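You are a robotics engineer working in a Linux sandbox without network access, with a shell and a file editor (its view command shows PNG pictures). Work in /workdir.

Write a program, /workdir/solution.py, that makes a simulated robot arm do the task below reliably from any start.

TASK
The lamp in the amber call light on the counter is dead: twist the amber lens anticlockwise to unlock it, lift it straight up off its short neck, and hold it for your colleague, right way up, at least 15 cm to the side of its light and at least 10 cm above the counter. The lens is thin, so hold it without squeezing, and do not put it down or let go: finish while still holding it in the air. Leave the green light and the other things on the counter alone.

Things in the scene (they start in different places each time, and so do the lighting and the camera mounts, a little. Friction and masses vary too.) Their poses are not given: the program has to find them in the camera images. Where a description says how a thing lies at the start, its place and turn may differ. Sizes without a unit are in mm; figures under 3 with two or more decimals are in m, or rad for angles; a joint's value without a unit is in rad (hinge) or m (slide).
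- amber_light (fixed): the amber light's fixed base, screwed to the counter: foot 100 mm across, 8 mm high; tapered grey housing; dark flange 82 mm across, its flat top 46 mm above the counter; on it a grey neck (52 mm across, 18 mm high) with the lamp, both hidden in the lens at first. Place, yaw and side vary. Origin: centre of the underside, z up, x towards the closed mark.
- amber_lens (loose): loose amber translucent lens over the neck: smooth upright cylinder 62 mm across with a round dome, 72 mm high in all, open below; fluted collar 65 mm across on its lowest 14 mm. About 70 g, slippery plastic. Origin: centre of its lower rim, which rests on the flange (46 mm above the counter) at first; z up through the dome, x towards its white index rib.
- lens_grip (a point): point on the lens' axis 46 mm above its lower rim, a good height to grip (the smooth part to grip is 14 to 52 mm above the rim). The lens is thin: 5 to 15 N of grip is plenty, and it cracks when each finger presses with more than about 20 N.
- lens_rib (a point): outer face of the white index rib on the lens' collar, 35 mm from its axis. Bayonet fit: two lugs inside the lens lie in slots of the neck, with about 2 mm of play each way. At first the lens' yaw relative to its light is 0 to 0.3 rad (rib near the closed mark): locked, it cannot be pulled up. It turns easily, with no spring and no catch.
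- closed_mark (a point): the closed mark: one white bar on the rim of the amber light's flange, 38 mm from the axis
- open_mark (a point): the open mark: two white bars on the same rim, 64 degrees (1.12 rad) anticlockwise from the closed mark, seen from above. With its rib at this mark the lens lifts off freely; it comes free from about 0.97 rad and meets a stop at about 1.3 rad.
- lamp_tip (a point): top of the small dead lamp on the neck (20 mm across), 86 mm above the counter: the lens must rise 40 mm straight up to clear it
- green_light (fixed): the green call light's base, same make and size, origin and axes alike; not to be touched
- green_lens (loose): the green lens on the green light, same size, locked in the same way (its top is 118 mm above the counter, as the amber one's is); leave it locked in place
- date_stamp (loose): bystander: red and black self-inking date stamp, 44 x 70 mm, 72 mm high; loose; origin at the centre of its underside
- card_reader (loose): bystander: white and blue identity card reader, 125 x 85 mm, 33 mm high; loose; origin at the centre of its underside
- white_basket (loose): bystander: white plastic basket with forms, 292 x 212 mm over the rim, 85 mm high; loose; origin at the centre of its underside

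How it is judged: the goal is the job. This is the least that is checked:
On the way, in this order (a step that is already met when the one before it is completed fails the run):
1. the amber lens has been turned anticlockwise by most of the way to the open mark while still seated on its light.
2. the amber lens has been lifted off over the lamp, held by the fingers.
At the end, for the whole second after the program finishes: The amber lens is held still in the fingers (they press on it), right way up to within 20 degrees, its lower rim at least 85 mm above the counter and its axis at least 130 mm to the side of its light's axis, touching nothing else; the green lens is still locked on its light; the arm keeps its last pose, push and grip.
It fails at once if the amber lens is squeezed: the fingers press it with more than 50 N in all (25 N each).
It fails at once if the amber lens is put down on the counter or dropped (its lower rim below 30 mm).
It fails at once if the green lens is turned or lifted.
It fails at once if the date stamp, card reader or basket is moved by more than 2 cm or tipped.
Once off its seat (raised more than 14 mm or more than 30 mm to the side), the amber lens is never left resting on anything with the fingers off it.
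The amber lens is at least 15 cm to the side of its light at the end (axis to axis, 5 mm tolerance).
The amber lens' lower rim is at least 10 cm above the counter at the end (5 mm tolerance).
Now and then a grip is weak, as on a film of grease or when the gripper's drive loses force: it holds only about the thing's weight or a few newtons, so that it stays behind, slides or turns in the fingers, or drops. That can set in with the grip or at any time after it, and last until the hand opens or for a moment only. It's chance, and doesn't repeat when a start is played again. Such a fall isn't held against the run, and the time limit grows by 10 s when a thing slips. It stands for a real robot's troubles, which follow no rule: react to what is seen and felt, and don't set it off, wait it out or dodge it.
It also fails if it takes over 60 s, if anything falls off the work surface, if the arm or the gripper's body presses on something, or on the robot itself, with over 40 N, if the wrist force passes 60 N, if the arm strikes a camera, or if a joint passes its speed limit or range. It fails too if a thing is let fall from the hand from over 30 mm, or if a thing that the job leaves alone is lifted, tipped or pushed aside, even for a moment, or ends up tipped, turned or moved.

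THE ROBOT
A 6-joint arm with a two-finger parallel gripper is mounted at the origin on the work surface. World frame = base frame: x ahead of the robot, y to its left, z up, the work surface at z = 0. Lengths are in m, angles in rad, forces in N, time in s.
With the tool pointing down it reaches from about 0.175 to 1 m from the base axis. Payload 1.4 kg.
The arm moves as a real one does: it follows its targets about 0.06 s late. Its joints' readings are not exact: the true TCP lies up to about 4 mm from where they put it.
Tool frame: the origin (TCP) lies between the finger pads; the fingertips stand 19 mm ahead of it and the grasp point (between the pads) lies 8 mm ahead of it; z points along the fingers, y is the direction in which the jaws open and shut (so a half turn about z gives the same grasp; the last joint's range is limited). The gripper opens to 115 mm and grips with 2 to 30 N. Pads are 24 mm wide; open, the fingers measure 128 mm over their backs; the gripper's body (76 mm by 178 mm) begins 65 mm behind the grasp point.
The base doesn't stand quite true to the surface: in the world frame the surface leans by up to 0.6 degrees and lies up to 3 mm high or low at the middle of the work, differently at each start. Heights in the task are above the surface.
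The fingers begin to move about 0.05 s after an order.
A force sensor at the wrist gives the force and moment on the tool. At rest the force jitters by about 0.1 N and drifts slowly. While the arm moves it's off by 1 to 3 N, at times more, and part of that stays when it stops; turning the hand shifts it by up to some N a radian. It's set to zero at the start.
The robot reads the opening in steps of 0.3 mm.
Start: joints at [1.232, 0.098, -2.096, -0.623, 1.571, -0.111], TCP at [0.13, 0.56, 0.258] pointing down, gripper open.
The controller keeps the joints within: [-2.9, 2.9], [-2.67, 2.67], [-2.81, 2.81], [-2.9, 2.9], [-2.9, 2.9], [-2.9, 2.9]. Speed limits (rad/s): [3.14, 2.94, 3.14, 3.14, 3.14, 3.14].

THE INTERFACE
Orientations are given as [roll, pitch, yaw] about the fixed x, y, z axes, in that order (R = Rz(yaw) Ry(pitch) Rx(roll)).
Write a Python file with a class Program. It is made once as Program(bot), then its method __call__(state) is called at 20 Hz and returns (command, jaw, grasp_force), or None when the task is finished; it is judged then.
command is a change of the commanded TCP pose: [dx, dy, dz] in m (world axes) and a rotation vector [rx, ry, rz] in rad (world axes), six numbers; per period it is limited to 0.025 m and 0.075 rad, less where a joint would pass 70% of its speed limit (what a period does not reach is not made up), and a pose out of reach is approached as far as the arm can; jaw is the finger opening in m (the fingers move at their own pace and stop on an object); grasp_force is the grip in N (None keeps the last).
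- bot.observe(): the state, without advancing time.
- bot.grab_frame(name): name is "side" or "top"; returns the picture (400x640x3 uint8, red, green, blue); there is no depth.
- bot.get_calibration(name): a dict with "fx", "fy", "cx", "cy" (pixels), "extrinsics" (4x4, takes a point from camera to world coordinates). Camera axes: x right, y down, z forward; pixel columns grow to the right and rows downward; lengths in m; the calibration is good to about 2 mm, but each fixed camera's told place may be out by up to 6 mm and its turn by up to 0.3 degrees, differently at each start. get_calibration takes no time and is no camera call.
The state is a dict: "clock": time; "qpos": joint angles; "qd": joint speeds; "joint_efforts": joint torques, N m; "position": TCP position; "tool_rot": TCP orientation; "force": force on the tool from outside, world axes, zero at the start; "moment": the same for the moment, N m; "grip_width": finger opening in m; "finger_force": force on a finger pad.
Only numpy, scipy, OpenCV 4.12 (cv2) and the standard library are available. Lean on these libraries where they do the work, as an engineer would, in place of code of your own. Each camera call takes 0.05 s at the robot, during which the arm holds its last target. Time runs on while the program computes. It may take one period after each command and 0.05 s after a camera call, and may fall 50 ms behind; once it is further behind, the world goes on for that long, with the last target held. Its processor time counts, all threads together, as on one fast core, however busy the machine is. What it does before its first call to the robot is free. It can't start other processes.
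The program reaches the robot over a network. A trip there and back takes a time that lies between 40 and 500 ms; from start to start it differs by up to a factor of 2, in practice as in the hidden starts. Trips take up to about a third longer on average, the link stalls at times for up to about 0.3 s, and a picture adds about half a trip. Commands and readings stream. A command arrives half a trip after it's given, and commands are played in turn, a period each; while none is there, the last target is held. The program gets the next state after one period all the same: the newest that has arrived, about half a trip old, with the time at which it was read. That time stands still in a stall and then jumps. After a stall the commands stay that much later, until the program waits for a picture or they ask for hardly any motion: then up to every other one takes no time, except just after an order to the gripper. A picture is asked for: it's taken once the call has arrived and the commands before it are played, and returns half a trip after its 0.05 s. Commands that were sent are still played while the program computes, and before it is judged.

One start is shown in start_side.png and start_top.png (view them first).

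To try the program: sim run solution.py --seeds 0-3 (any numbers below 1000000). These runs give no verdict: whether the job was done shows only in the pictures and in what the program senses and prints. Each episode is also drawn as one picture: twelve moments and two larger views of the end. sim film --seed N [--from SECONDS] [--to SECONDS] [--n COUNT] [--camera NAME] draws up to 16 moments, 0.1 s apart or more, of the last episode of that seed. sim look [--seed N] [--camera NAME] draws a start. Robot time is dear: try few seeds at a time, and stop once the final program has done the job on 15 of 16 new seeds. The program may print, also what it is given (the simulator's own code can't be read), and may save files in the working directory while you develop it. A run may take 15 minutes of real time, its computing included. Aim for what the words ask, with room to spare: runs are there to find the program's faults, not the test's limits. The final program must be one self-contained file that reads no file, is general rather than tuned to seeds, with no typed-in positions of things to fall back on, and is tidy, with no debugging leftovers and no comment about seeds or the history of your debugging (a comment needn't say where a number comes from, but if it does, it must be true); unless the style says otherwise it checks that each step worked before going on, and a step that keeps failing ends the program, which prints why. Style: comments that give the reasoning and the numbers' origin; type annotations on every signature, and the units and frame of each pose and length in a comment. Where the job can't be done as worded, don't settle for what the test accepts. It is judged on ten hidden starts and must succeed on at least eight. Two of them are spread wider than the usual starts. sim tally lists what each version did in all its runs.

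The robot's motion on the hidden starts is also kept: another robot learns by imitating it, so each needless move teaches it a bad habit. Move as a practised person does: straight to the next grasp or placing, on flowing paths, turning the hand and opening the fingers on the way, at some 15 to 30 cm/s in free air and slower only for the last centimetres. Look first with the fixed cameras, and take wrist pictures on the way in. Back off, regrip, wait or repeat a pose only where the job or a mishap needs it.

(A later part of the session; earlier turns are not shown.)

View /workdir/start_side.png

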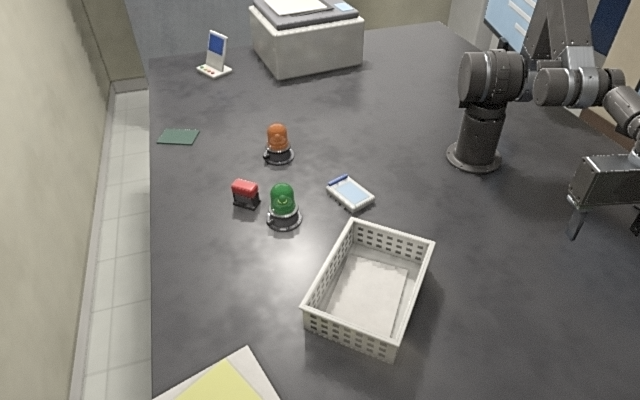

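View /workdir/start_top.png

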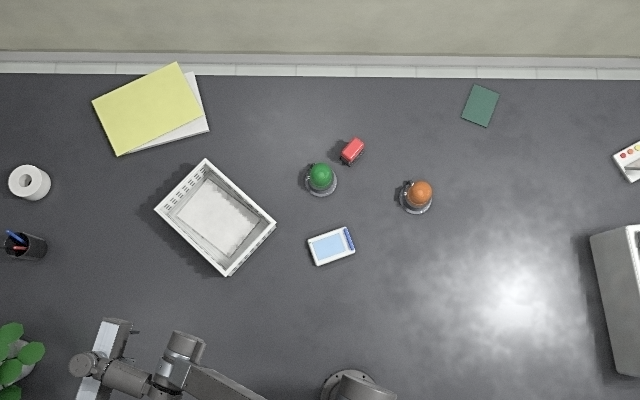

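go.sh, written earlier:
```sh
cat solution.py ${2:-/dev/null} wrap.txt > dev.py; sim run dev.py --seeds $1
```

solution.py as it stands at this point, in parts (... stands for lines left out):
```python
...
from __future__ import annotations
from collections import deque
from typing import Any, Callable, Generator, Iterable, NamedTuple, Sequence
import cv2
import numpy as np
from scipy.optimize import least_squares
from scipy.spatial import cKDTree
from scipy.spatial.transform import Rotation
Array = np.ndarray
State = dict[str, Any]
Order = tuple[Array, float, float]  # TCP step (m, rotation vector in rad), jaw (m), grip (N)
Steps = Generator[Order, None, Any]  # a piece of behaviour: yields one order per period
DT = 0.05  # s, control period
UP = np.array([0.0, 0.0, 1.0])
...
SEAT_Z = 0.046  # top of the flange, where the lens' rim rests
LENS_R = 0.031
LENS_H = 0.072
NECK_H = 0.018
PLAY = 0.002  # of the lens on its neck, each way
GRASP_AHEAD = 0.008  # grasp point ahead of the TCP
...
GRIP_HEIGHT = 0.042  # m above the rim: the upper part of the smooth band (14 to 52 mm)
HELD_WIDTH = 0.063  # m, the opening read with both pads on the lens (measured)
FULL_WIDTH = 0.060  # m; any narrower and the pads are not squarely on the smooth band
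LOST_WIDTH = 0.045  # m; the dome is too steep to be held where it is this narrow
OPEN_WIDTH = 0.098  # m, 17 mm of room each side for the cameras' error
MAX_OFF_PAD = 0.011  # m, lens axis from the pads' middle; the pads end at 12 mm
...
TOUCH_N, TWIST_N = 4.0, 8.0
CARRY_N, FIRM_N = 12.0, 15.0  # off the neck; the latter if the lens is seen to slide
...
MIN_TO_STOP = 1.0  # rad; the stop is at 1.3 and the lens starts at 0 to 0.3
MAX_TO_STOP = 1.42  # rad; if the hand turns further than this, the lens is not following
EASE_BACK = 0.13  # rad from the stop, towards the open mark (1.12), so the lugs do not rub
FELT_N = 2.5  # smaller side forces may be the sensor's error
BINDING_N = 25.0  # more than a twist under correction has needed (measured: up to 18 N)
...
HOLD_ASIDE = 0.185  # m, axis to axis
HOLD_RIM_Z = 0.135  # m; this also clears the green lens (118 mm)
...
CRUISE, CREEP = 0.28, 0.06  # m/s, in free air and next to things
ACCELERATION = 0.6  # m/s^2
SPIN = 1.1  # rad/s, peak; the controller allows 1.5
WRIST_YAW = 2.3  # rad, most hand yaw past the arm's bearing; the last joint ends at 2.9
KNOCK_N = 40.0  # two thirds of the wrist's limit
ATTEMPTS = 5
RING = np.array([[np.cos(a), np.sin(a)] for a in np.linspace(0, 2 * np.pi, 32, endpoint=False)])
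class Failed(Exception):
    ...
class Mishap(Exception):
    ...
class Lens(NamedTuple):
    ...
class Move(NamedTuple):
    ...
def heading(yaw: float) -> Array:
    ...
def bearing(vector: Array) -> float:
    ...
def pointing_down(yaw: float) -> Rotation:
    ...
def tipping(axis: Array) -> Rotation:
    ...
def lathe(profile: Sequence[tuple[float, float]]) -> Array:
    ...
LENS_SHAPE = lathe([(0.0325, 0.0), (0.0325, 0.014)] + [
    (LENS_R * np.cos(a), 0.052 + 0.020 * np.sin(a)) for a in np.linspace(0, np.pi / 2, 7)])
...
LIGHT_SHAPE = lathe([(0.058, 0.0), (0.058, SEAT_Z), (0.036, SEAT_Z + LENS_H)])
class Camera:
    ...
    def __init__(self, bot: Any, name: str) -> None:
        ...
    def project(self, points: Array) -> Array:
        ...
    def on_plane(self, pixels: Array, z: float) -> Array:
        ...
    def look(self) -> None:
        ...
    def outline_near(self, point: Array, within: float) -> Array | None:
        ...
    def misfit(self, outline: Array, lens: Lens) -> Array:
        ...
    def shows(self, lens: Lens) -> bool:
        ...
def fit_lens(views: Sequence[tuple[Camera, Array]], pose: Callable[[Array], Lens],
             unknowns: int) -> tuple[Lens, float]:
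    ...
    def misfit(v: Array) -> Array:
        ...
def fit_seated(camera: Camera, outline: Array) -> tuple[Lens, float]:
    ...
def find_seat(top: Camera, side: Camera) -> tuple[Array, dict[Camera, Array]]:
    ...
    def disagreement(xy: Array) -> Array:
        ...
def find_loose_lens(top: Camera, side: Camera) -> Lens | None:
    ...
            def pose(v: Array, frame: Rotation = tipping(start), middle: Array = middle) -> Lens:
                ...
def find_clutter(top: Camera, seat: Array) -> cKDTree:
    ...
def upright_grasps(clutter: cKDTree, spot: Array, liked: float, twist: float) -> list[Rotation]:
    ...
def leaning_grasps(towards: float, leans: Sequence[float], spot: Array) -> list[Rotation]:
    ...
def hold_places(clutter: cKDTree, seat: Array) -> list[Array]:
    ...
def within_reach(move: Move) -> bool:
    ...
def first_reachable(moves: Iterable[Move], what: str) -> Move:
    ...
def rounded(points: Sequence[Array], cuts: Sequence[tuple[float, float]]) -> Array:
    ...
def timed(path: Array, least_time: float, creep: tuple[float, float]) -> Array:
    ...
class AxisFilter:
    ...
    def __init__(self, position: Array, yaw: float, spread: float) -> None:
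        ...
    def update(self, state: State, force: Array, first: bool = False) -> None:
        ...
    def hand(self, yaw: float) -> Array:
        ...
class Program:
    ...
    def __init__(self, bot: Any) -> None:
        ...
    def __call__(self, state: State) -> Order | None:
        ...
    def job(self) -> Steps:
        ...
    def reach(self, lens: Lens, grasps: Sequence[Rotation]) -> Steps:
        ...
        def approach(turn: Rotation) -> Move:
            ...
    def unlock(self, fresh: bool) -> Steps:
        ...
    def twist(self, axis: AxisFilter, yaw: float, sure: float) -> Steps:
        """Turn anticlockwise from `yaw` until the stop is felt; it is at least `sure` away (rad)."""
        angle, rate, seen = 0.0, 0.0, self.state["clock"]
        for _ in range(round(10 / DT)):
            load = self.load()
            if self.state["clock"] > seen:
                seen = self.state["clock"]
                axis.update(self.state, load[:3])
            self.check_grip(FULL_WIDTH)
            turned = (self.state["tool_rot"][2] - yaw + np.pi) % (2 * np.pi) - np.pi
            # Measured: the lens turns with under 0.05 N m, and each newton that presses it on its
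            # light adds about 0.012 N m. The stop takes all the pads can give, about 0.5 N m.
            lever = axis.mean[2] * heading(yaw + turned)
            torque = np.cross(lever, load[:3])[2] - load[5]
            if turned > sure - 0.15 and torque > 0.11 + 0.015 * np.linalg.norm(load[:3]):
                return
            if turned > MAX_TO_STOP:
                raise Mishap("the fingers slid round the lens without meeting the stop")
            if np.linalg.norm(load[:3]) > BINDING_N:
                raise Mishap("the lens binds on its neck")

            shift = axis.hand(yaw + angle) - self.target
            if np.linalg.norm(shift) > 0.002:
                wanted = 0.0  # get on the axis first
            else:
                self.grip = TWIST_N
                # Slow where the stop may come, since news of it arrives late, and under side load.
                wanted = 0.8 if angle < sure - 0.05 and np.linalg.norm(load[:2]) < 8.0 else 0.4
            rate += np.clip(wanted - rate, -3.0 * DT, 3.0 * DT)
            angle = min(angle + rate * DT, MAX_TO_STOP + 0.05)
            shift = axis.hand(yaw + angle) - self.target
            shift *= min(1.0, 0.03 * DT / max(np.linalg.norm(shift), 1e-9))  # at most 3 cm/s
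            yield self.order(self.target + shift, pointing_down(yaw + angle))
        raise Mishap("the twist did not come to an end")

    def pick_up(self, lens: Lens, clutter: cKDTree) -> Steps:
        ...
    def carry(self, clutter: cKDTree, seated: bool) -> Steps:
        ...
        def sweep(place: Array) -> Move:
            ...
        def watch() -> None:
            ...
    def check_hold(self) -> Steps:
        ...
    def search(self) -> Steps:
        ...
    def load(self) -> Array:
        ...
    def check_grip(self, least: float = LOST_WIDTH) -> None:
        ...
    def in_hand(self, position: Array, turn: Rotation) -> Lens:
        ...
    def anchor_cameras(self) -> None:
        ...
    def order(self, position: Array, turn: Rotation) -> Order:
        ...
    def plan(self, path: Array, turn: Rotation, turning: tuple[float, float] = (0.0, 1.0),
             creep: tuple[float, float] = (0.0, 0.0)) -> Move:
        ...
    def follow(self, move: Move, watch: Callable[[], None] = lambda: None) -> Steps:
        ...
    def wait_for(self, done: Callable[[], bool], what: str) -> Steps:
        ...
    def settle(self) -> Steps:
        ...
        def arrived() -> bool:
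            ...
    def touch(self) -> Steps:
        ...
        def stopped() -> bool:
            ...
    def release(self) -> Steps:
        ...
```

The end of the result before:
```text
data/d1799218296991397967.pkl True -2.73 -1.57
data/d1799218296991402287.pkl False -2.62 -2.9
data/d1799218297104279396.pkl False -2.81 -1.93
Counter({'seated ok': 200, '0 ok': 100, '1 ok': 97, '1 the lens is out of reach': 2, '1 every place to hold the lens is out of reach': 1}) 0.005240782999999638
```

```bash
cd /workdir; sed "s/MODE/mid/; s/else 7)/else 0)/; s/\.069/.0655/" inj.tpl > inj_blip.txt; (bash go.sh 16-17 inj_top.txt; bash go.sh 18 inj_blip.txt) | tee out.txt; python3 - <<'E'
import re,cv2,numpy as np
fs=re.findall(r'/workdir/pics/\S+png',open('/workdir/out.txt').read())
cv2.imwrite('/workdir/m0.png',np.vstack([cv2.imread(f)[675:] for f in fs]))
E
```

View /workdir/m0.png

```text
seed 16: ran (24.02 s)
  peaks (forces smoothed over 0.04 s; joint_speed as a share of its limit): {'wrist_N': 9.19, 'joint_speed': 0.47}
  printed:
    At 9.1 s the lens is not between the pads.
    Holding the lens 0.271 m aside, its rim 0.136 m up.
    /workdir/data/d1799218568187591073.pkl
seed 17: ran (21.69 s)
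  peaks (forces smoothed over 0.04 s; joint_speed as a share of its limit): {'wrist_N': 6.92, 'joint_speed': 0.5}
  printed:
    At 8.2 s the lens is not between the pads.
    Holding the lens 0.185 m aside, its rim 0.134 m up.
    /workdir/data/d1799218568255140443.pkl
seed 16 drawn, picture: /workdir/pics/film_29_16.png
seed 17 drawn, picture: /workdir/pics/film_29_17.png
2 run
seed 18: ran (19.69 s, 0.06 s of it while the program computed)
  peaks (forces smoothed over 0.04 s; joint_speed as a share of its limit): {'wrist_N': 8.03, 'joint_speed': 0.26}
  printed:
    At 8.8 s the lens is not between the pads.
    Holding the lens 0.185 m aside, its rim 0.135 m up.
    /workdir/data/d1799218621028390719.pkl
seed 18 drawn, picture: /workdir/pics/film_30_18.png
1 run
```

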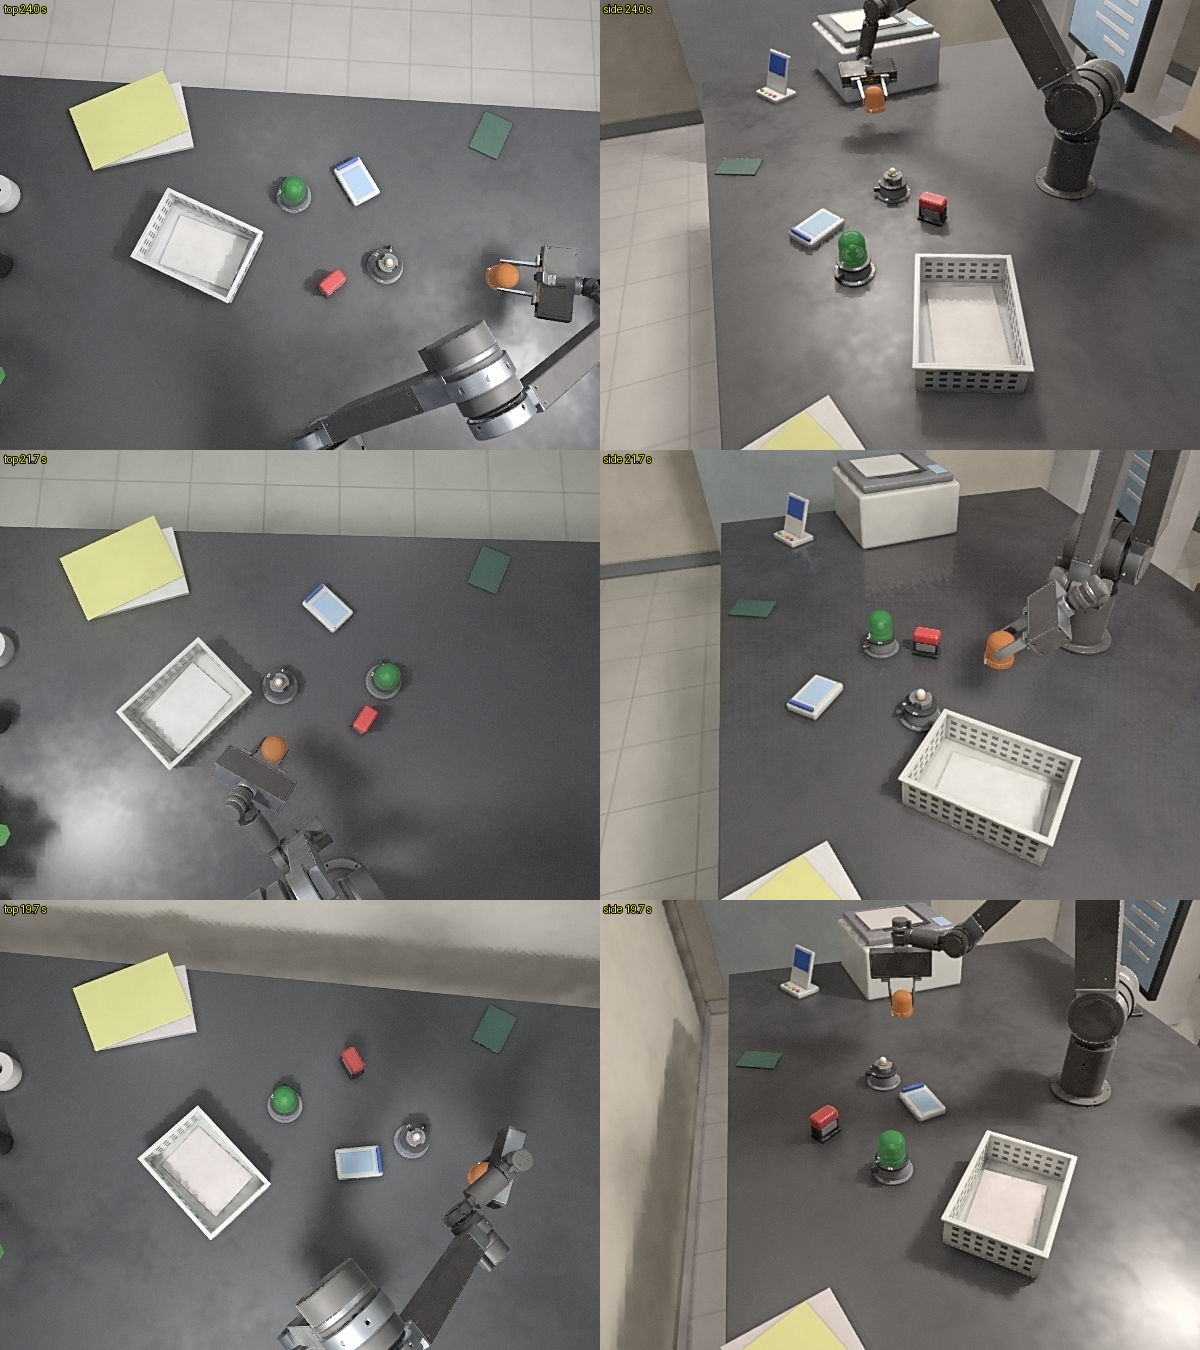

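```bash
cd /workdir; sed -i 's/The stop takes all the pads can give, about 0.5 N m\./The stop takes all the pads can give, 0.3 to 0.5 N m./' solution.py; awk 'length>115' solution.py; wc -l solution.py; sed -n 1,75p solution.py; sed -n '/^class Program/,$p' solution.py
```

```text
            seen, _ = fit_lens([(self.side, outline)], lambda v: Lens(lens.origin + v[0] * across + v[1] * UP, UP), 2)
            return np.linalg.norm(self.state["position"] - self.target) < 0.006 and np.abs(self.state["qd"]).max() < 0.03
697 solution.py
"""Twist the amber lens off its call light and hold it up to one side.

The two fixed cameras find the lens to within about a centimetre. That is enough to get the
fingers round it, but not to twist it on a neck with 2 mm of play, so the hand finds the neck's
axis by feel as it grips and twists. Meeting the bayonet's stop shows both that the lens is
unlocked and that the grip holds. A lens that slips is looked for and taken again.

Units: m, rad, N, s; image lengths in pixels. Points, directions and orientations are in the
world (robot base) frame unless a comment names another frame.
"""
from __future__ import annotations

from collections import deque
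from typing import Any, Callable, Generator, Iterable, NamedTuple, Sequence

import cv2
import numpy as np
from scipy.optimize import least_squares
from scipy.spatial import cKDTree
from scipy.spatial.transform import Rotation

Array = np.ndarray
State = dict[str, Any]
Order = tuple[Array, float, float]  # TCP step (m, rotation vector in rad), jaw (m), grip (N)
Steps = Generator[Order, None, Any]  # a piece of behaviour: yields one order per period

DT = 0.05  # s, control period
UP = np.array([0.0, 0.0, 1.0])

# Sizes from the task sheet, m.
SEAT_Z = 0.046  # top of the flange, where the lens' rim rests
LENS_R = 0.031
LENS_H = 0.072
NECK_H = 0.018
PLAY = 0.002  # of the lens on its neck, each way
GRASP_AHEAD = 0.008  # grasp point ahead of the TCP

# Grip.
GRIP_HEIGHT = 0.042  # m above the rim: the upper part of the smooth band (14 to 52 mm)
HELD_WIDTH = 0.063  # m, the opening read with both pads on the lens (measured)
FULL_WIDTH = 0.060  # m; any narrower and the pads are not squarely on the smooth band
LOST_WIDTH = 0.045  # m; the dome is too steep to be held where it is this narrow
OPEN_WIDTH = 0.098  # m, 17 mm of room each side for the cameras' error
MAX_OFF_PAD = 0.011  # m, lens axis from the pads' middle; the pads end at 12 mm
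# While the hand is off centre, one finger takes twice the ordered force (measured), so on the
# neck the order stays under half of the 20 N that cracks the lens.
TOUCH_N, TWIST_N = 4.0, 8.0
CARRY_N, FIRM_N = 12.0, 15.0  # off the neck; the latter if the lens is seen to slide

# Twist.
MIN_TO_STOP = 1.0  # rad; the stop is at 1.3 and the lens starts at 0 to 0.3
MAX_TO_STOP = 1.42  # rad; if the hand turns further than this, the lens is not following
EASE_BACK = 0.13  # rad from the stop, towards the open mark (1.12), so the lugs do not rub
FELT_N = 2.5  # smaller side forces may be the sensor's error
BINDING_N = 25.0  # more than a twist under correction has needed (measured: up to 18 N)

# Hold: 15 cm aside and 10 cm up are asked for. The pads can slide 2 cm before the opening shows it.
HOLD_ASIDE = 0.185  # m, axis to axis
HOLD_RIM_Z = 0.135  # m; this also clears the green lens (118 mm)

# Motion.
CRUISE, CREEP = 0.28, 0.06  # m/s, in free air and next to things
ACCELERATION = 0.6  # m/s^2
SPIN = 1.1  # rad/s, peak; the controller allows 1.5
WRIST_YAW = 2.3  # rad, most hand yaw past the arm's bearing; the last joint ends at 2.9
KNOCK_N = 40.0  # two thirds of the wrist's limit
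ATTEMPTS = 5

RING = np.array([[np.cos(a), np.sin(a)] for a in np.linspace(0, 2 * np.pi, 32, endpoint=False)])


class Failed(Exception):
    """The job cannot go on."""


class Program:
    """Runs the job as a generator that yields one order per period."""

    def __init__(self, bot: Any) -> None:
        self.top, self.side = Camera(bot, "top"), Camera(bot, "side")
        self.state: State = bot.observe()
        self.recent = deque([self.state], maxlen=60)  # readings, without repeats
        # The commanded TCP pose (m); it runs ahead of the readings by the link's delay.
        self.target = np.array(self.state["position"])
        self.turn = Rotation.from_euler("xyz", self.state["tool_rot"])
        self.trail: deque[Array] = deque(maxlen=60)  # its positions over the last 3 s
        self.jaw, self.grip = OPEN_WIDTH, TOUCH_N
        self.zero = np.zeros(6)  # wrist force and moment with the fingers free
        self.held = Lens(np.zeros(3), -UP)  # in the tool frame, once gripped

        self.top.look()
        self.side.look()
        self.seat = np.zeros(3)  # origin of the seated lens, m
        self.seen_at: dict[Camera, Array] = {}  # the same by each camera alone
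        self.steps = self.job()

    def __call__(self, state: State) -> Order | None:
        self.state = state
        if state["clock"] > self.recent[-1]["clock"]:
            self.recent.append(state)
        try:
            return next(self.steps, None)
        except Failed as reason:
            print(f"Giving up: {reason}.")
            return None

    # ---- the job

    def job(self) -> Steps:
        """Take the lens, from wherever it is, and hold it up; try again after a mishap."""
        self.seat, self.seen_at = find_seat(self.top, self.side)
        clutter = find_clutter(self.top, self.seat)
        # After a typical twist (1.2 rad) the side camera should see the lens between the fingers.
        grasps = upright_grasps(clutter, self.seat, bearing(self.side.eye - self.seat) - 1.2, MAX_TO_STOP)
        loose: Lens | None = None  # the lens' pose if it is off its seat
        for attempt in range(ATTEMPTS):
            lifted = False
            try:
                if loose is None:
                    yield from self.reach(Lens(self.seat, UP), grasps)
                    yield from self.unlock(fresh=attempt == 0)
                else:
                    yield from self.pick_up(loose, clutter)
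                lifted = True
                yield from self.carry(clutter, seated=loose is None)
                yield from self.check_hold()
                return
            except Mishap as mishap:
                print(f"At {self.state['clock']:.1f} s {mishap}.")
            yield from self.release()
            if lifted or loose is not None:
                loose = yield from self.search()
        raise Failed(f"the lens was not secured in {ATTEMPTS} attempts")

    def reach(self, lens: Lens, grasps: Sequence[Rotation]) -> Steps:
        """Bring the open fingers round the lens, in the first of `grasps` that the arm can reach."""
        def approach(turn: Rotation) -> Move:
            back = -turn.apply(UP)
            grasp = lens.origin + GRIP_HEIGHT * lens.axis + GRASP_AHEAD * back
            if np.linalg.norm(np.cross(self.target - grasp, back)) < 0.015:  # already in line
                return self.plan(np.array([self.target, grasp]), turn)
            # The last 6 cm are straight, which is from before the fingertips pass the dome's top.
            over = grasp + 0.12 * back
            over[2] = max(over[2], 0.19)  # fingertips 5 cm above the tallest thing
            path = rounded([self.target, over, grasp], [(0.15, 0.06)])
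            return self.plan(path, turn, turning=(0.0, 0.8), creep=(0.0, 0.01))

        yield from self.follow(first_reachable(map(approach, grasps), "the lens"))
        to_tool = self.turn.inv()
        self.held = Lens(to_tool.apply(lens.origin - self.target), to_tool.apply(lens.axis))

    def unlock(self, fresh: bool) -> Steps:
        """Grip the seated lens, `fresh` if not yet touched, and twist it about its own axis to the stop."""
        yield from self.touch()
        yaw = self.turn.as_euler("xyz")[2]
        # The cameras' error is some 5 mm; it is less once the axis has been felt.
        axis = AxisFilter(self.state["position"], yaw, 0.005 if fresh else 0.003)
        axis.update(self.state, self.load()[:3], first=True)
        try:
            yield from self.twist(axis, yaw, MIN_TO_STOP if fresh else 0.0)
        finally:
            self.seat[:2] = axis.mean[:2]
        if abs(axis.mean[2]) > MAX_OFF_PAD:
            raise Mishap("the lens is at the edge of the pads")
        self.held.origin[0] = axis.mean[2]

    def twist(self, axis: AxisFilter, yaw: float, sure: float) -> Steps:
        """Turn anticlockwise from `yaw` until the stop is felt; it is at least `sure` away (rad)."""
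        angle, rate, seen = 0.0, 0.0, self.state["clock"]
        for _ in range(round(10 / DT)):
            load = self.load()
            if self.state["clock"] > seen:
                seen = self.state["clock"]
                axis.update(self.state, load[:3])
            self.check_grip(FULL_WIDTH)
            turned = (self.state["tool_rot"][2] - yaw + np.pi) % (2 * np.pi) - np.pi
            # Measured: the lens turns with under 0.05 N m, and each newton that presses it on its
            # light adds about 0.012 N m. The stop takes all the pads can give, 0.3 to 0.5 N m.
            lever = axis.mean[2] * heading(yaw + turned)
            torque = np.cross(lever, load[:3])[2] - load[5]
            if turned > sure - 0.15 and torque > 0.11 + 0.015 * np.linalg.norm(load[:3]):
                return
            if turned > MAX_TO_STOP:
                raise Mishap("the fingers slid round the lens without meeting the stop")
            if np.linalg.norm(load[:3]) > BINDING_N:
                raise Mishap("the lens binds on its neck")

            shift = axis.hand(yaw + angle) - self.target
            if np.linalg.norm(shift) > 0.002:
                wanted = 0.0  # get on the axis first
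            else:
                self.grip = TWIST_N
                # Slow where the stop may come, since news of it arrives late, and under side load.
                wanted = 0.8 if angle < sure - 0.05 and np.linalg.norm(load[:2]) < 8.0 else 0.4
            rate += np.clip(wanted - rate, -3.0 * DT, 3.0 * DT)
            angle = min(angle + rate * DT, MAX_TO_STOP + 0.05)
            shift = axis.hand(yaw + angle) - self.target
            shift *= min(1.0, 0.03 * DT / max(np.linalg.norm(shift), 1e-9))  # at most 3 cm/s
            yield self.order(self.target + shift, pointing_down(yaw + angle))
        raise Mishap("the twist did not come to an end")

    def pick_up(self, lens: Lens, clutter: cKDTree) -> Steps:
        """Grip a lens that has fallen off its seat."""
        tilt = np.arccos(np.clip(lens.axis[2], -1, 1))
        if tilt > 2.1:
            raise Failed("the lens lies on its dome, and one grip cannot turn it over")
        if tilt < 0.2:  # upright, within the fit's error
            lens = Lens(lens.origin + (lens.axis - UP) * LENS_H / 2, UP)
            grasps = upright_grasps(clutter, lens.origin, bearing(self.side.eye - lens.origin), 0.0)
            # Close to the base, only a hand that leans outwards gets down to the counter.
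            grasps += leaning_grasps(bearing(lens.origin), (0.35, 0.7), lens.origin)
        else:
            # Leaning halfway towards the dome leaves the least lean once the lens is stood up.
            grasps = leaning_grasps(bearing(lens.axis), tilt * np.array([0.5, 0.35, 0.2, 0.05]), lens.origin)
        yield from self.reach(lens, grasps)
        yield from self.touch()

    def carry(self, clutter: cKDTree, seated: bool) -> Steps:
        """Lift the lens straight up and sweep it aside, upright."""
        lens = self.in_hand(self.target, self.turn)
        turn = tipping(lens.axis).inv() * self.turn
        places = hold_places(clutter, self.seat)
        if seated:
            turn = Rotation.from_rotvec(-EASE_BACK * UP) * turn
        elif np.linalg.norm((lens.origin - self.seat)[:2]) > HOLD_ASIDE:  # far enough aside already
            places.insert(0, np.r_[lens.origin[:2], HOLD_RIM_Z])
        free_z = self.target[2] + NECK_H if seated else 0.0  # m, TCP height from which the lens is free

        def sweep(place: Array) -> Move:
            end = place - turn.apply(self.held.origin)
            # From the seat the path is straight for 55 mm; the lamp is cleared after 40 mm.
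            path = rounded([self.target, np.r_[self.target[:2], end[2]], end], [(0.034, 0.06)])
            return self.plan(path, turn, turning=(0.0, 0.2) if seated else (0.3, 1.0), creep=(NECK_H, 0.0))

        def watch() -> None:
            self.check_grip()
            if self.target[2] > free_z:
                self.grip = CARRY_N

        yield from self.follow(first_reachable(map(sweep, places), "every place to hold the lens"), watch)

    def check_hold(self) -> Steps:
        """See that the lens hangs where it was gripped; if it has slid, grip harder and make up the height."""
        self.anchor_cameras()
        allowed = 0.008  # m, above the error of this measurement
        for _ in range(4):
            yield from self.settle()
            self.side.look()
            yield self.order(self.target, self.turn)  # brings a reading as new as the picture
            self.check_grip()
            lens = self.in_hand(self.state["position"], Rotation.from_euler("xyz", self.state["tool_rot"]))
            outline = self.side.outline_near(lens.origin + UP * LENS_H / 2, 25)
            if outline is None:
                print("The side camera cannot see the lens, but the fingers feel it.")
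                return
            across = heading(bearing(lens.origin - self.side.eye) + np.pi / 2)  # across the line of sight
            seen, _ = fit_lens([(self.side, outline)], lambda v: Lens(lens.origin + v[0] * across + v[1] * UP, UP), 2)
            slid = lens.origin[2] - seen.origin[2]
            if slid < allowed:
                print(f"Holding the lens {np.linalg.norm((seen.origin - self.seat)[:2]):.3f} m aside, "
                      f"its rim {seen.origin[2]:.3f} m up.")
                return
            print(f"The lens has slid {slid * 1000:.0f} mm in the fingers.")
            self.grip, allowed = FIRM_N, 0.002  # from now on, picture is compared with picture
            self.held = Lens(self.held.origin - slid * self.held.axis, self.held.axis)
            rise = self.plan(np.array([self.target, self.target + slid * UP]), self.turn)
            yield from self.follow(rise, self.check_grip)
        raise Failed("the lens keeps sliding in the fingers")

    def search(self) -> Steps:
        """Find the lens after losing it. Returns its pose, or None if it is on its seat."""
        self.anchor_cameras()
        self.side.look()
        if self.side.shows(Lens(self.seat, UP)):
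            return None
        # The hand hides what lies under it. Draw it in towards the base, on the side camera's far side.
        away = bearing(self.target) - 0.8
        clear = 0.36 * heading(away) + 0.26 * UP
        path = rounded([self.target, np.r_[self.target[:2], clear[2]], clear], [(0.04, 0.1)])
        yaw = min(self.turn.as_euler("xyz")[2], away + WRIST_YAW)
        moves = (self.plan(path, pointing_down(y), turning=(0.2, 1.0)) for y in (yaw, away))
        yield from self.follow(first_reachable(moves, "the pose for looking"))
        for _ in range(4):
            self.top.look()
            self.side.look()
            lens = find_loose_lens(self.top, self.side)
            if lens is not None:
                self.top.look()  # a second picture shows whether it is still rolling
                if self.top.shows(lens):
                    return None if np.linalg.norm(lens.origin - self.seat) < 0.007 else lens
            yield self.order(self.target, self.turn)
        raise Failed("the fallen lens is not in view, or does not come to rest")

    # ---- sensing

    def load(self) -> Array:
        """Force (N) and moment (N m) on the hand since the fingers were last free."""
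        return np.r_[self.state["force"], self.state["moment"]] - self.zero

    def check_grip(self, least: float = LOST_WIDTH) -> None:
        """Raise a Mishap if the jaws have closed to less than `least` (m)."""
        if self.state["grip_width"] < least:
            raise Mishap("the lens is not between the pads")

    def in_hand(self, position: Array, turn: Rotation) -> Lens:
        """Pose of the held lens for this TCP position (m) and orientation."""
        return Lens(position + turn.apply(self.held.origin), turn.apply(self.held.axis))

    def anchor_cameras(self) -> None:
        """Shift each camera so that it sees the seat where the hand felt it: this cancels its error."""
        for camera, seen in self.seen_at.items():
            camera.eye += self.seat - seen
            self.seen_at[camera] = self.seat.copy()

    # ---- moving

    def order(self, position: Array, turn: Rotation) -> Order:
        """One period's order towards a TCP pose (m), within the limits so that none of it is lost."""
        if np.linalg.norm(self.state["force"]) > KNOCK_N:
            raise Failed("the hand has run into something")
        self.trail.append(self.target)
        if np.linalg.norm(np.array(self.trail) - self.state["position"], axis=1).min() > 0.03:
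            raise Failed("the arm is not following its path")
        move, spin = position - self.target, (turn * self.turn.inv()).as_rotvec()
        move *= min(1.0, 0.02 / max(np.linalg.norm(move), 1e-9))
        spin *= min(1.0, 0.07 / max(np.linalg.norm(spin), 1e-9))
        self.target, self.turn = self.target + move, Rotation.from_rotvec(spin) * self.turn
        return np.r_[move, spin], self.jaw, self.grip

    def plan(self, path: Array, turn: Rotation, turning: tuple[float, float] = (0.0, 1.0),
             creep: tuple[float, float] = (0.0, 0.0)) -> Move:
        """Time a TCP path (m; `creep` as in timed), easing to `turn` between two shares of its time."""
        spin, share = (turn * self.turn.inv()).as_rotvec(), turning[1] - turning[0]
        points = timed(path, np.pi / 2 * np.linalg.norm(spin) / SPIN / share, creep)
        u = np.clip((np.arange(1, len(points) + 1) / len(points) - turning[0]) / share, 0, 1)
        return Move(points, Rotation.from_rotvec(np.outer((1 - np.cos(np.pi * u)) / 2, spin)) * self.turn)

    def follow(self, move: Move, watch: Callable[[], None] = lambda: None) -> Steps:
        """Play a move, calling `watch` before each step."""
        for point, turn in zip(move.points, move.turns):
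            watch()
            yield self.order(point, turn)

    def wait_for(self, done: Callable[[], bool], what: str) -> Steps:
        """Hold the pose until `done`; 3 s is more than the link and the fingers ever need."""
        for _ in range(round(3 / DT)):
            yield self.order(self.target, self.turn)
            if done():
                return
        raise Failed(f"waited in vain for {what}")

    def settle(self) -> Steps:
        """Wait until the readings show the hand, with the lens, at rest at its target."""
        def arrived() -> bool:
            self.check_grip()
            return np.linalg.norm(self.state["position"] - self.target) < 0.006 and np.abs(self.state["qd"]).max() < 0.03

        yield from self.wait_for(arrived, "the arm to arrive")

    def touch(self) -> Steps:
        """Close the fingers lightly until they stop."""
        def stopped() -> bool:
            widths = [state["grip_width"] for state in list(self.recent)[-3:]]
            moved = self.state["finger_force"] > 0.2 or widths[-1] < OPEN_WIDTH - 0.004
            return moved and np.ptp(widths) < 0.0007  # two steps of the reading

        self.jaw, self.grip = 0.0, TOUCH_N
        yield from self.wait_for(stopped, "the fingers to close")
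        self.check_grip(FULL_WIDTH)
        free = [state for state in self.recent if state["finger_force"] < 0.05][-3:]
        self.zero = np.mean([np.r_[state["force"], state["moment"]] for state in free], axis=0)

    def release(self) -> Steps:
        """Open the fingers where they are."""
        self.jaw = OPEN_WIDTH
        yield from self.wait_for(lambda: self.state["grip_width"] > OPEN_WIDTH - 0.002, "the fingers to open")
```

```bash
cd /workdir; python3 - <<'E'
s=open('solution.py').read()
def rep(a,b,n=1):
    global s
    assert s.count(a)==n,(a,s.count(a))
    s=s.replace(a,b)
rep("MAX_OFF_PAD = 0.011","REGRIP_WIDTH = 0.080  # m; open this far, the fingers can turn within the light's 100 mm foot\nMAX_OFF_PAD = 0.011")
rep('''            yield from self.release()
            if lifted or loose is not None:
                loose = yield from self.search()
''','''            if lifted or loose is not None:
                yield from self.release(OPEN_WIDTH)
                loose = yield from self.search()
            else:
                yield from self.release(REGRIP_WIDTH)
''')
rep('''    def release(self) -> Steps:
        """Open the fingers where they are."""
        self.jaw = OPEN_WIDTH
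        yield from self.wait_for(lambda: self.state["grip_width"] > OPEN_WIDTH - 0.002, "the fingers to open")''','''    def release(self, width: float) -> Steps:
        """Open the fingers to `width` (m) where they are."""
        self.jaw = width
        yield from self.wait_for(lambda: self.state["grip_width"] > width - 0.002, "the fingers to open")''')
rep('''        """Close the fingers lightly until they stop."""
''','''        """Close the fingers lightly until they stop."""
        opening = self.jaw

''')
rep("widths[-1] < OPEN_WIDTH - 0.004","widths[-1] < opening - 0.004")
rep('''            seen, _ = fit_lens([(self.side, outline)], lambda v: Lens(lens.origin + v[0] * across + v[1] * UP, UP), 2)
''','''            seen, _ = fit_lens([(self.side, outline)],
                               lambda v: Lens(lens.origin + v[0] * across + v[1] * UP, UP), 2)
''')
rep('''            return np.linalg.norm(self.state["position"] - self.target) < 0.006 and np.abs(self.state["qd"]).max() < 0.03
''','''            near = np.linalg.norm(self.state["position"] - self.target) < 0.006
            return near and np.abs(self.state["qd"]).max() < 0.03
''')
open('solution.py','w').write(s)
E
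sim run solution.py --seeds 1000-1007 | tee f1.txt
```

```text
seed 1000: ran (11.12 s)
  peaks (forces smoothed over 0.04 s; joint_speed as a share of its limit): {'wrist_N': 13.83, 'joint_speed': 0.27}
  printed:
    Holding the lens 0.185 m aside, its rim 0.136 m up.
seed 1001: ran (9.81 s)
  peaks (forces smoothed over 0.04 s; joint_speed as a share of its limit): {'wrist_N': 8.22, 'joint_speed': 0.3}
  printed:
    Holding the lens 0.183 m aside, its rim 0.136 m up.
seed 1002: ran (10.5 s)
  peaks (forces smoothed over 0.04 s; joint_speed as a share of its limit): {'wrist_N': 10.32, 'joint_speed': 0.26}
  printed:
    Holding the lens 0.185 m aside, its rim 0.134 m up.
seed 1003: ran (9.03 s)
  peaks (forces smoothed over 0.04 s; joint_speed as a share of its limit): {'wrist_N': 3.75, 'joint_speed': 0.26}
  printed:
    Holding the lens 0.183 m aside, its rim 0.134 m up.
seed 1004: ran (10.13 s)
  peaks (forces smoothed over 0.04 s; joint_speed as a share of its limit): {'wrist_N': 8.23, 'joint_speed': 0.28}
  printed:
    Holding the lens 0.186 m aside, its rim 0.133 m up.
seed 1005: ran (9.19 s)
  peaks (forces smoothed over 0.04 s; joint_speed as a share of its limit): {'wrist_N': 6.08, 'joint_speed': 0.26}
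  printed:
    Holding the lens 0.187 m aside, its rim 0.134 m up.
seed 1006: ran (10.57 s)
  peaks (forces smoothed over 0.04 s; joint_speed as a share of its limit): {'wrist_N': 3.03, 'joint_speed': 0.26}
  printed:
    Holding the lens 0.184 m aside, its rim 0.135 m up.
seed 1007: ran (10.49 s)
  peaks (forces smoothed over 0.04 s; joint_speed as a share of its limit): {'wrist_N': 9.03, 'joint_speed': 0.26}
  printed:
    Holding the lens 0.185 m aside, its rim 0.138 m up.
seed 1000 drawn, picture: /workdir/pics/film_38_1000.png
seed 1001 drawn, picture: /workdir/pics/film_38_1001.png
seed 1002 drawn, picture: /workdir/pics/film_38_1002.png
seed 1003 drawn, picture: /workdir/pics/film_38_1003.png
seed 1004 drawn, picture: /workdir/pics/film_38_1004.png
seed 1005 drawn, picture: /workdir/pics/film_38_1005.png
seed 1006 drawn, picture: /workdir/pics/film_38_1006.png
seed 1007 drawn, picture: /workdir/pics/film_38_1007.png
8 run
```

```bash
cd /workdir; sim run solution.py --seeds 1008-1015 | tee f2.txt | grep -v drawn; python3 - <<'E'
import re,cv2,numpy as np
fs=re.findall(r'/workdir/pics/\S+png',open('f1.txt').read()+open('f2.txt').read())
T=[]
for f in fs:
    im=cv2.imread(f); end=im[675:,600:][20:380,90:510]; st=cv2.resize(im[:225,:300],(600,450))[20:380,90:510]
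    T.append(np.hstack([cv2.resize(st,None,fx=.6,fy=.6),cv2.resize(end,None,fx=.6,fy=.6,interpolation=cv2.INTER_AREA)]))
cv2.imwrite('m0.png',np.vstack([np.hstack(T[i:i+4]) for i in range(0,16,4)]))
E
```

View /workdir/m0.png

```text
seed 1008: ran (11.05 s)
  peaks (forces smoothed over 0.04 s; joint_speed as a share of its limit): {'wrist_N': 15.82, 'joint_speed': 0.27}
  printed:
    Holding the lens 0.185 m aside, its rim 0.138 m up.
seed 1009: ran (13.51 s)
  peaks (forces smoothed over 0.04 s; joint_speed as a share of its limit): {'wrist_N': 3.06, 'joint_speed': 0.35}
  printed:
    At 6.6 s the fingers slid round the lens without meeting the stop.
    Holding the lens 0.183 m aside, its rim 0.136 m up.
seed 1010: ran (10.77 s)
  peaks (forces smoothed over 0.04 s; joint_speed as a share of its limit): {'wrist_N': 5.97, 'joint_speed': 0.26}
  printed:
    Holding the lens 0.185 m aside, its rim 0.134 m up.
seed 1011: ran (10.5 s)
  peaks (forces smoothed over 0.04 s; joint_speed as a share of its limit): {'wrist_N': 10.38, 'joint_speed': 0.28}
  printed:
    Holding the lens 0.184 m aside, its rim 0.138 m up.
seed 1012: ran (9.34 s)
  peaks (forces smoothed over 0.04 s; joint_speed as a share of its limit): {'wrist_N': 3.64, 'joint_speed': 0.26}
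  printed:
    Holding the lens 0.185 m aside, its rim 0.137 m up.
seed 1013: ran (9.74 s)
  peaks (forces smoothed over 0.04 s; joint_speed as a share of its limit): {'wrist_N': 4.13, 'joint_speed': 0.26}
  printed:
    Holding the lens 0.183 m aside, its rim 0.135 m up.
seed 1014: ran (10.92 s)
  peaks (forces smoothed over 0.04 s; joint_speed as a share of its limit): {'wrist_N': 6.78, 'joint_speed': 0.26}
  printed:
    Holding the lens 0.185 m aside, its rim 0.136 m up.
seed 1015: ran (10.55 s)
  peaks (forces smoothed over 0.04 s; joint_speed as a share of its limit): {'wrist_N': 8.29, 'joint_speed': 0.3}
  printed:
    Holding the lens 0.184 m aside, its rim 0.132 m up.
8 run
```

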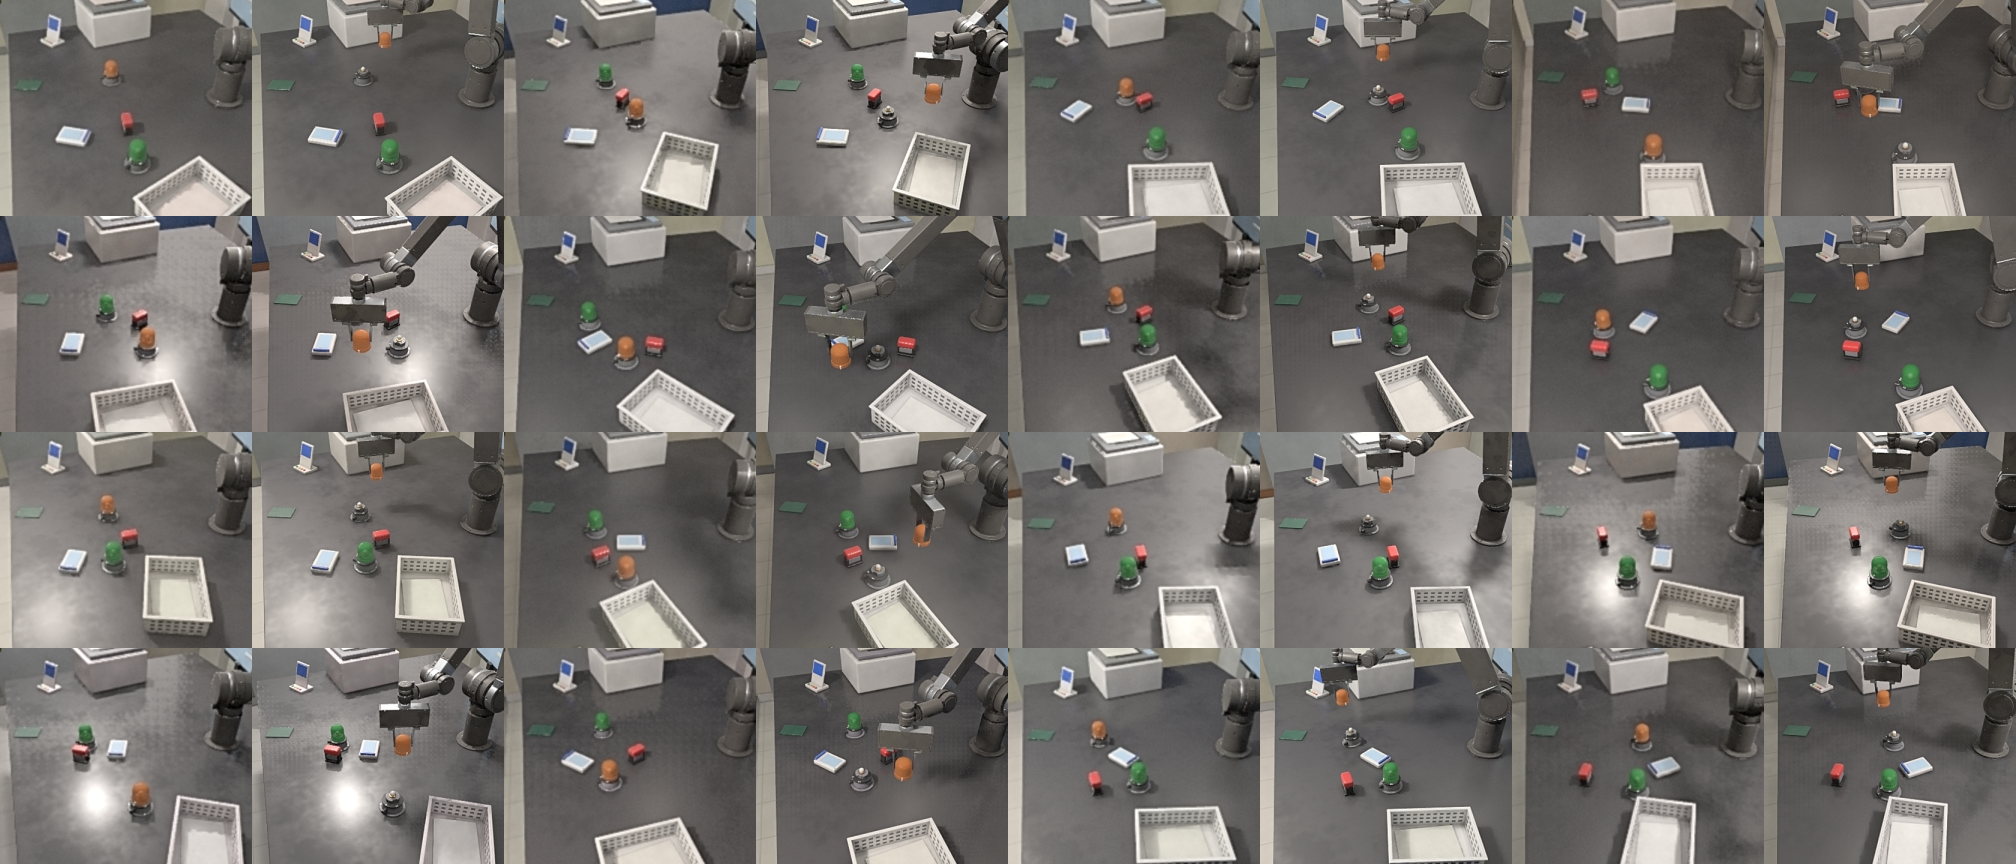

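```bash
cd /workdir; sim tally; rm -rf dev*.py inj* looks m?.png __pycache__; grep -nE "open\(|pickle|seed" solution.py; ls
```

```text
versions 1-4: 7 runs
version 5, dev.py: 3 runs, on seeds 1-3; peak wrist force 13 N, highest fall 0 mm, largest shift of a thing to be left alone 0 mm
version 6, dev.py: 6 runs, on seeds 4-9; peak wrist force 16 N, highest fall 0 mm, largest shift of a thing to be left alone 0 mm
version 7, dev_twist.py: 1 runs, on seeds 10; peak wrist force 5 N, highest fall 0 mm, largest shift of a thing to be left alone 0 mm
version 8, dev_stay.py: 1 runs, on seeds 11; peak wrist force 6 N, highest fall 0 mm, largest shift of a thing to be left alone 0 mm
version 9, dev_low.py: 1 runs, on seeds 12; peak wrist force 18 N, highest fall 8 mm, largest shift of a thing to be left alone 0 mm
version 10, dev_mid.py: 1 runs, on seeds 13; peak wrist force 5 N, highest fall 102 mm, largest shift of a thing to be left alone 0 mm
version 11, dev.py: 2 runs, on seeds 512,533; peak wrist force 5 N, highest fall 0 mm, largest shift of a thing to be left alone 0 mm
version 12, dev.py: 2 runs, on seeds 14-15; peak wrist force 14 N, highest fall 44 mm, largest shift of a thing to be left alone 0 mm
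version 13, dev.py: 3 runs, on seeds 15-17; peak wrist force 63 N, highest fall 60 mm, largest shift of a thing to be left alone 0 mm
version 14, dev.py: 2 runs, on seeds 16-17; peak wrist force 9 N, highest fall 52 mm, largest shift of a thing to be left alone 0 mm
version 15, dev.py: 1 runs, on seeds 18; peak wrist force 8 N, highest fall 90 mm, largest shift of a thing to be left alone 0 mm
version 16, solution.py as it stands: 16 runs, on seeds 1000-1015; peak wrist force 16 N, highest fall 0 mm, largest shift of a thing to be left alone 0 mm
data
exp.py
f1.txt
f2.txt
fk.pkl
fk.py
go.sh
offline.py
out.txt
pics
plot.py
probe.py
show.py
solution.py
start_side.png
start_top.png
vis.py
vt.py
wrap.txt
zoom.py
```

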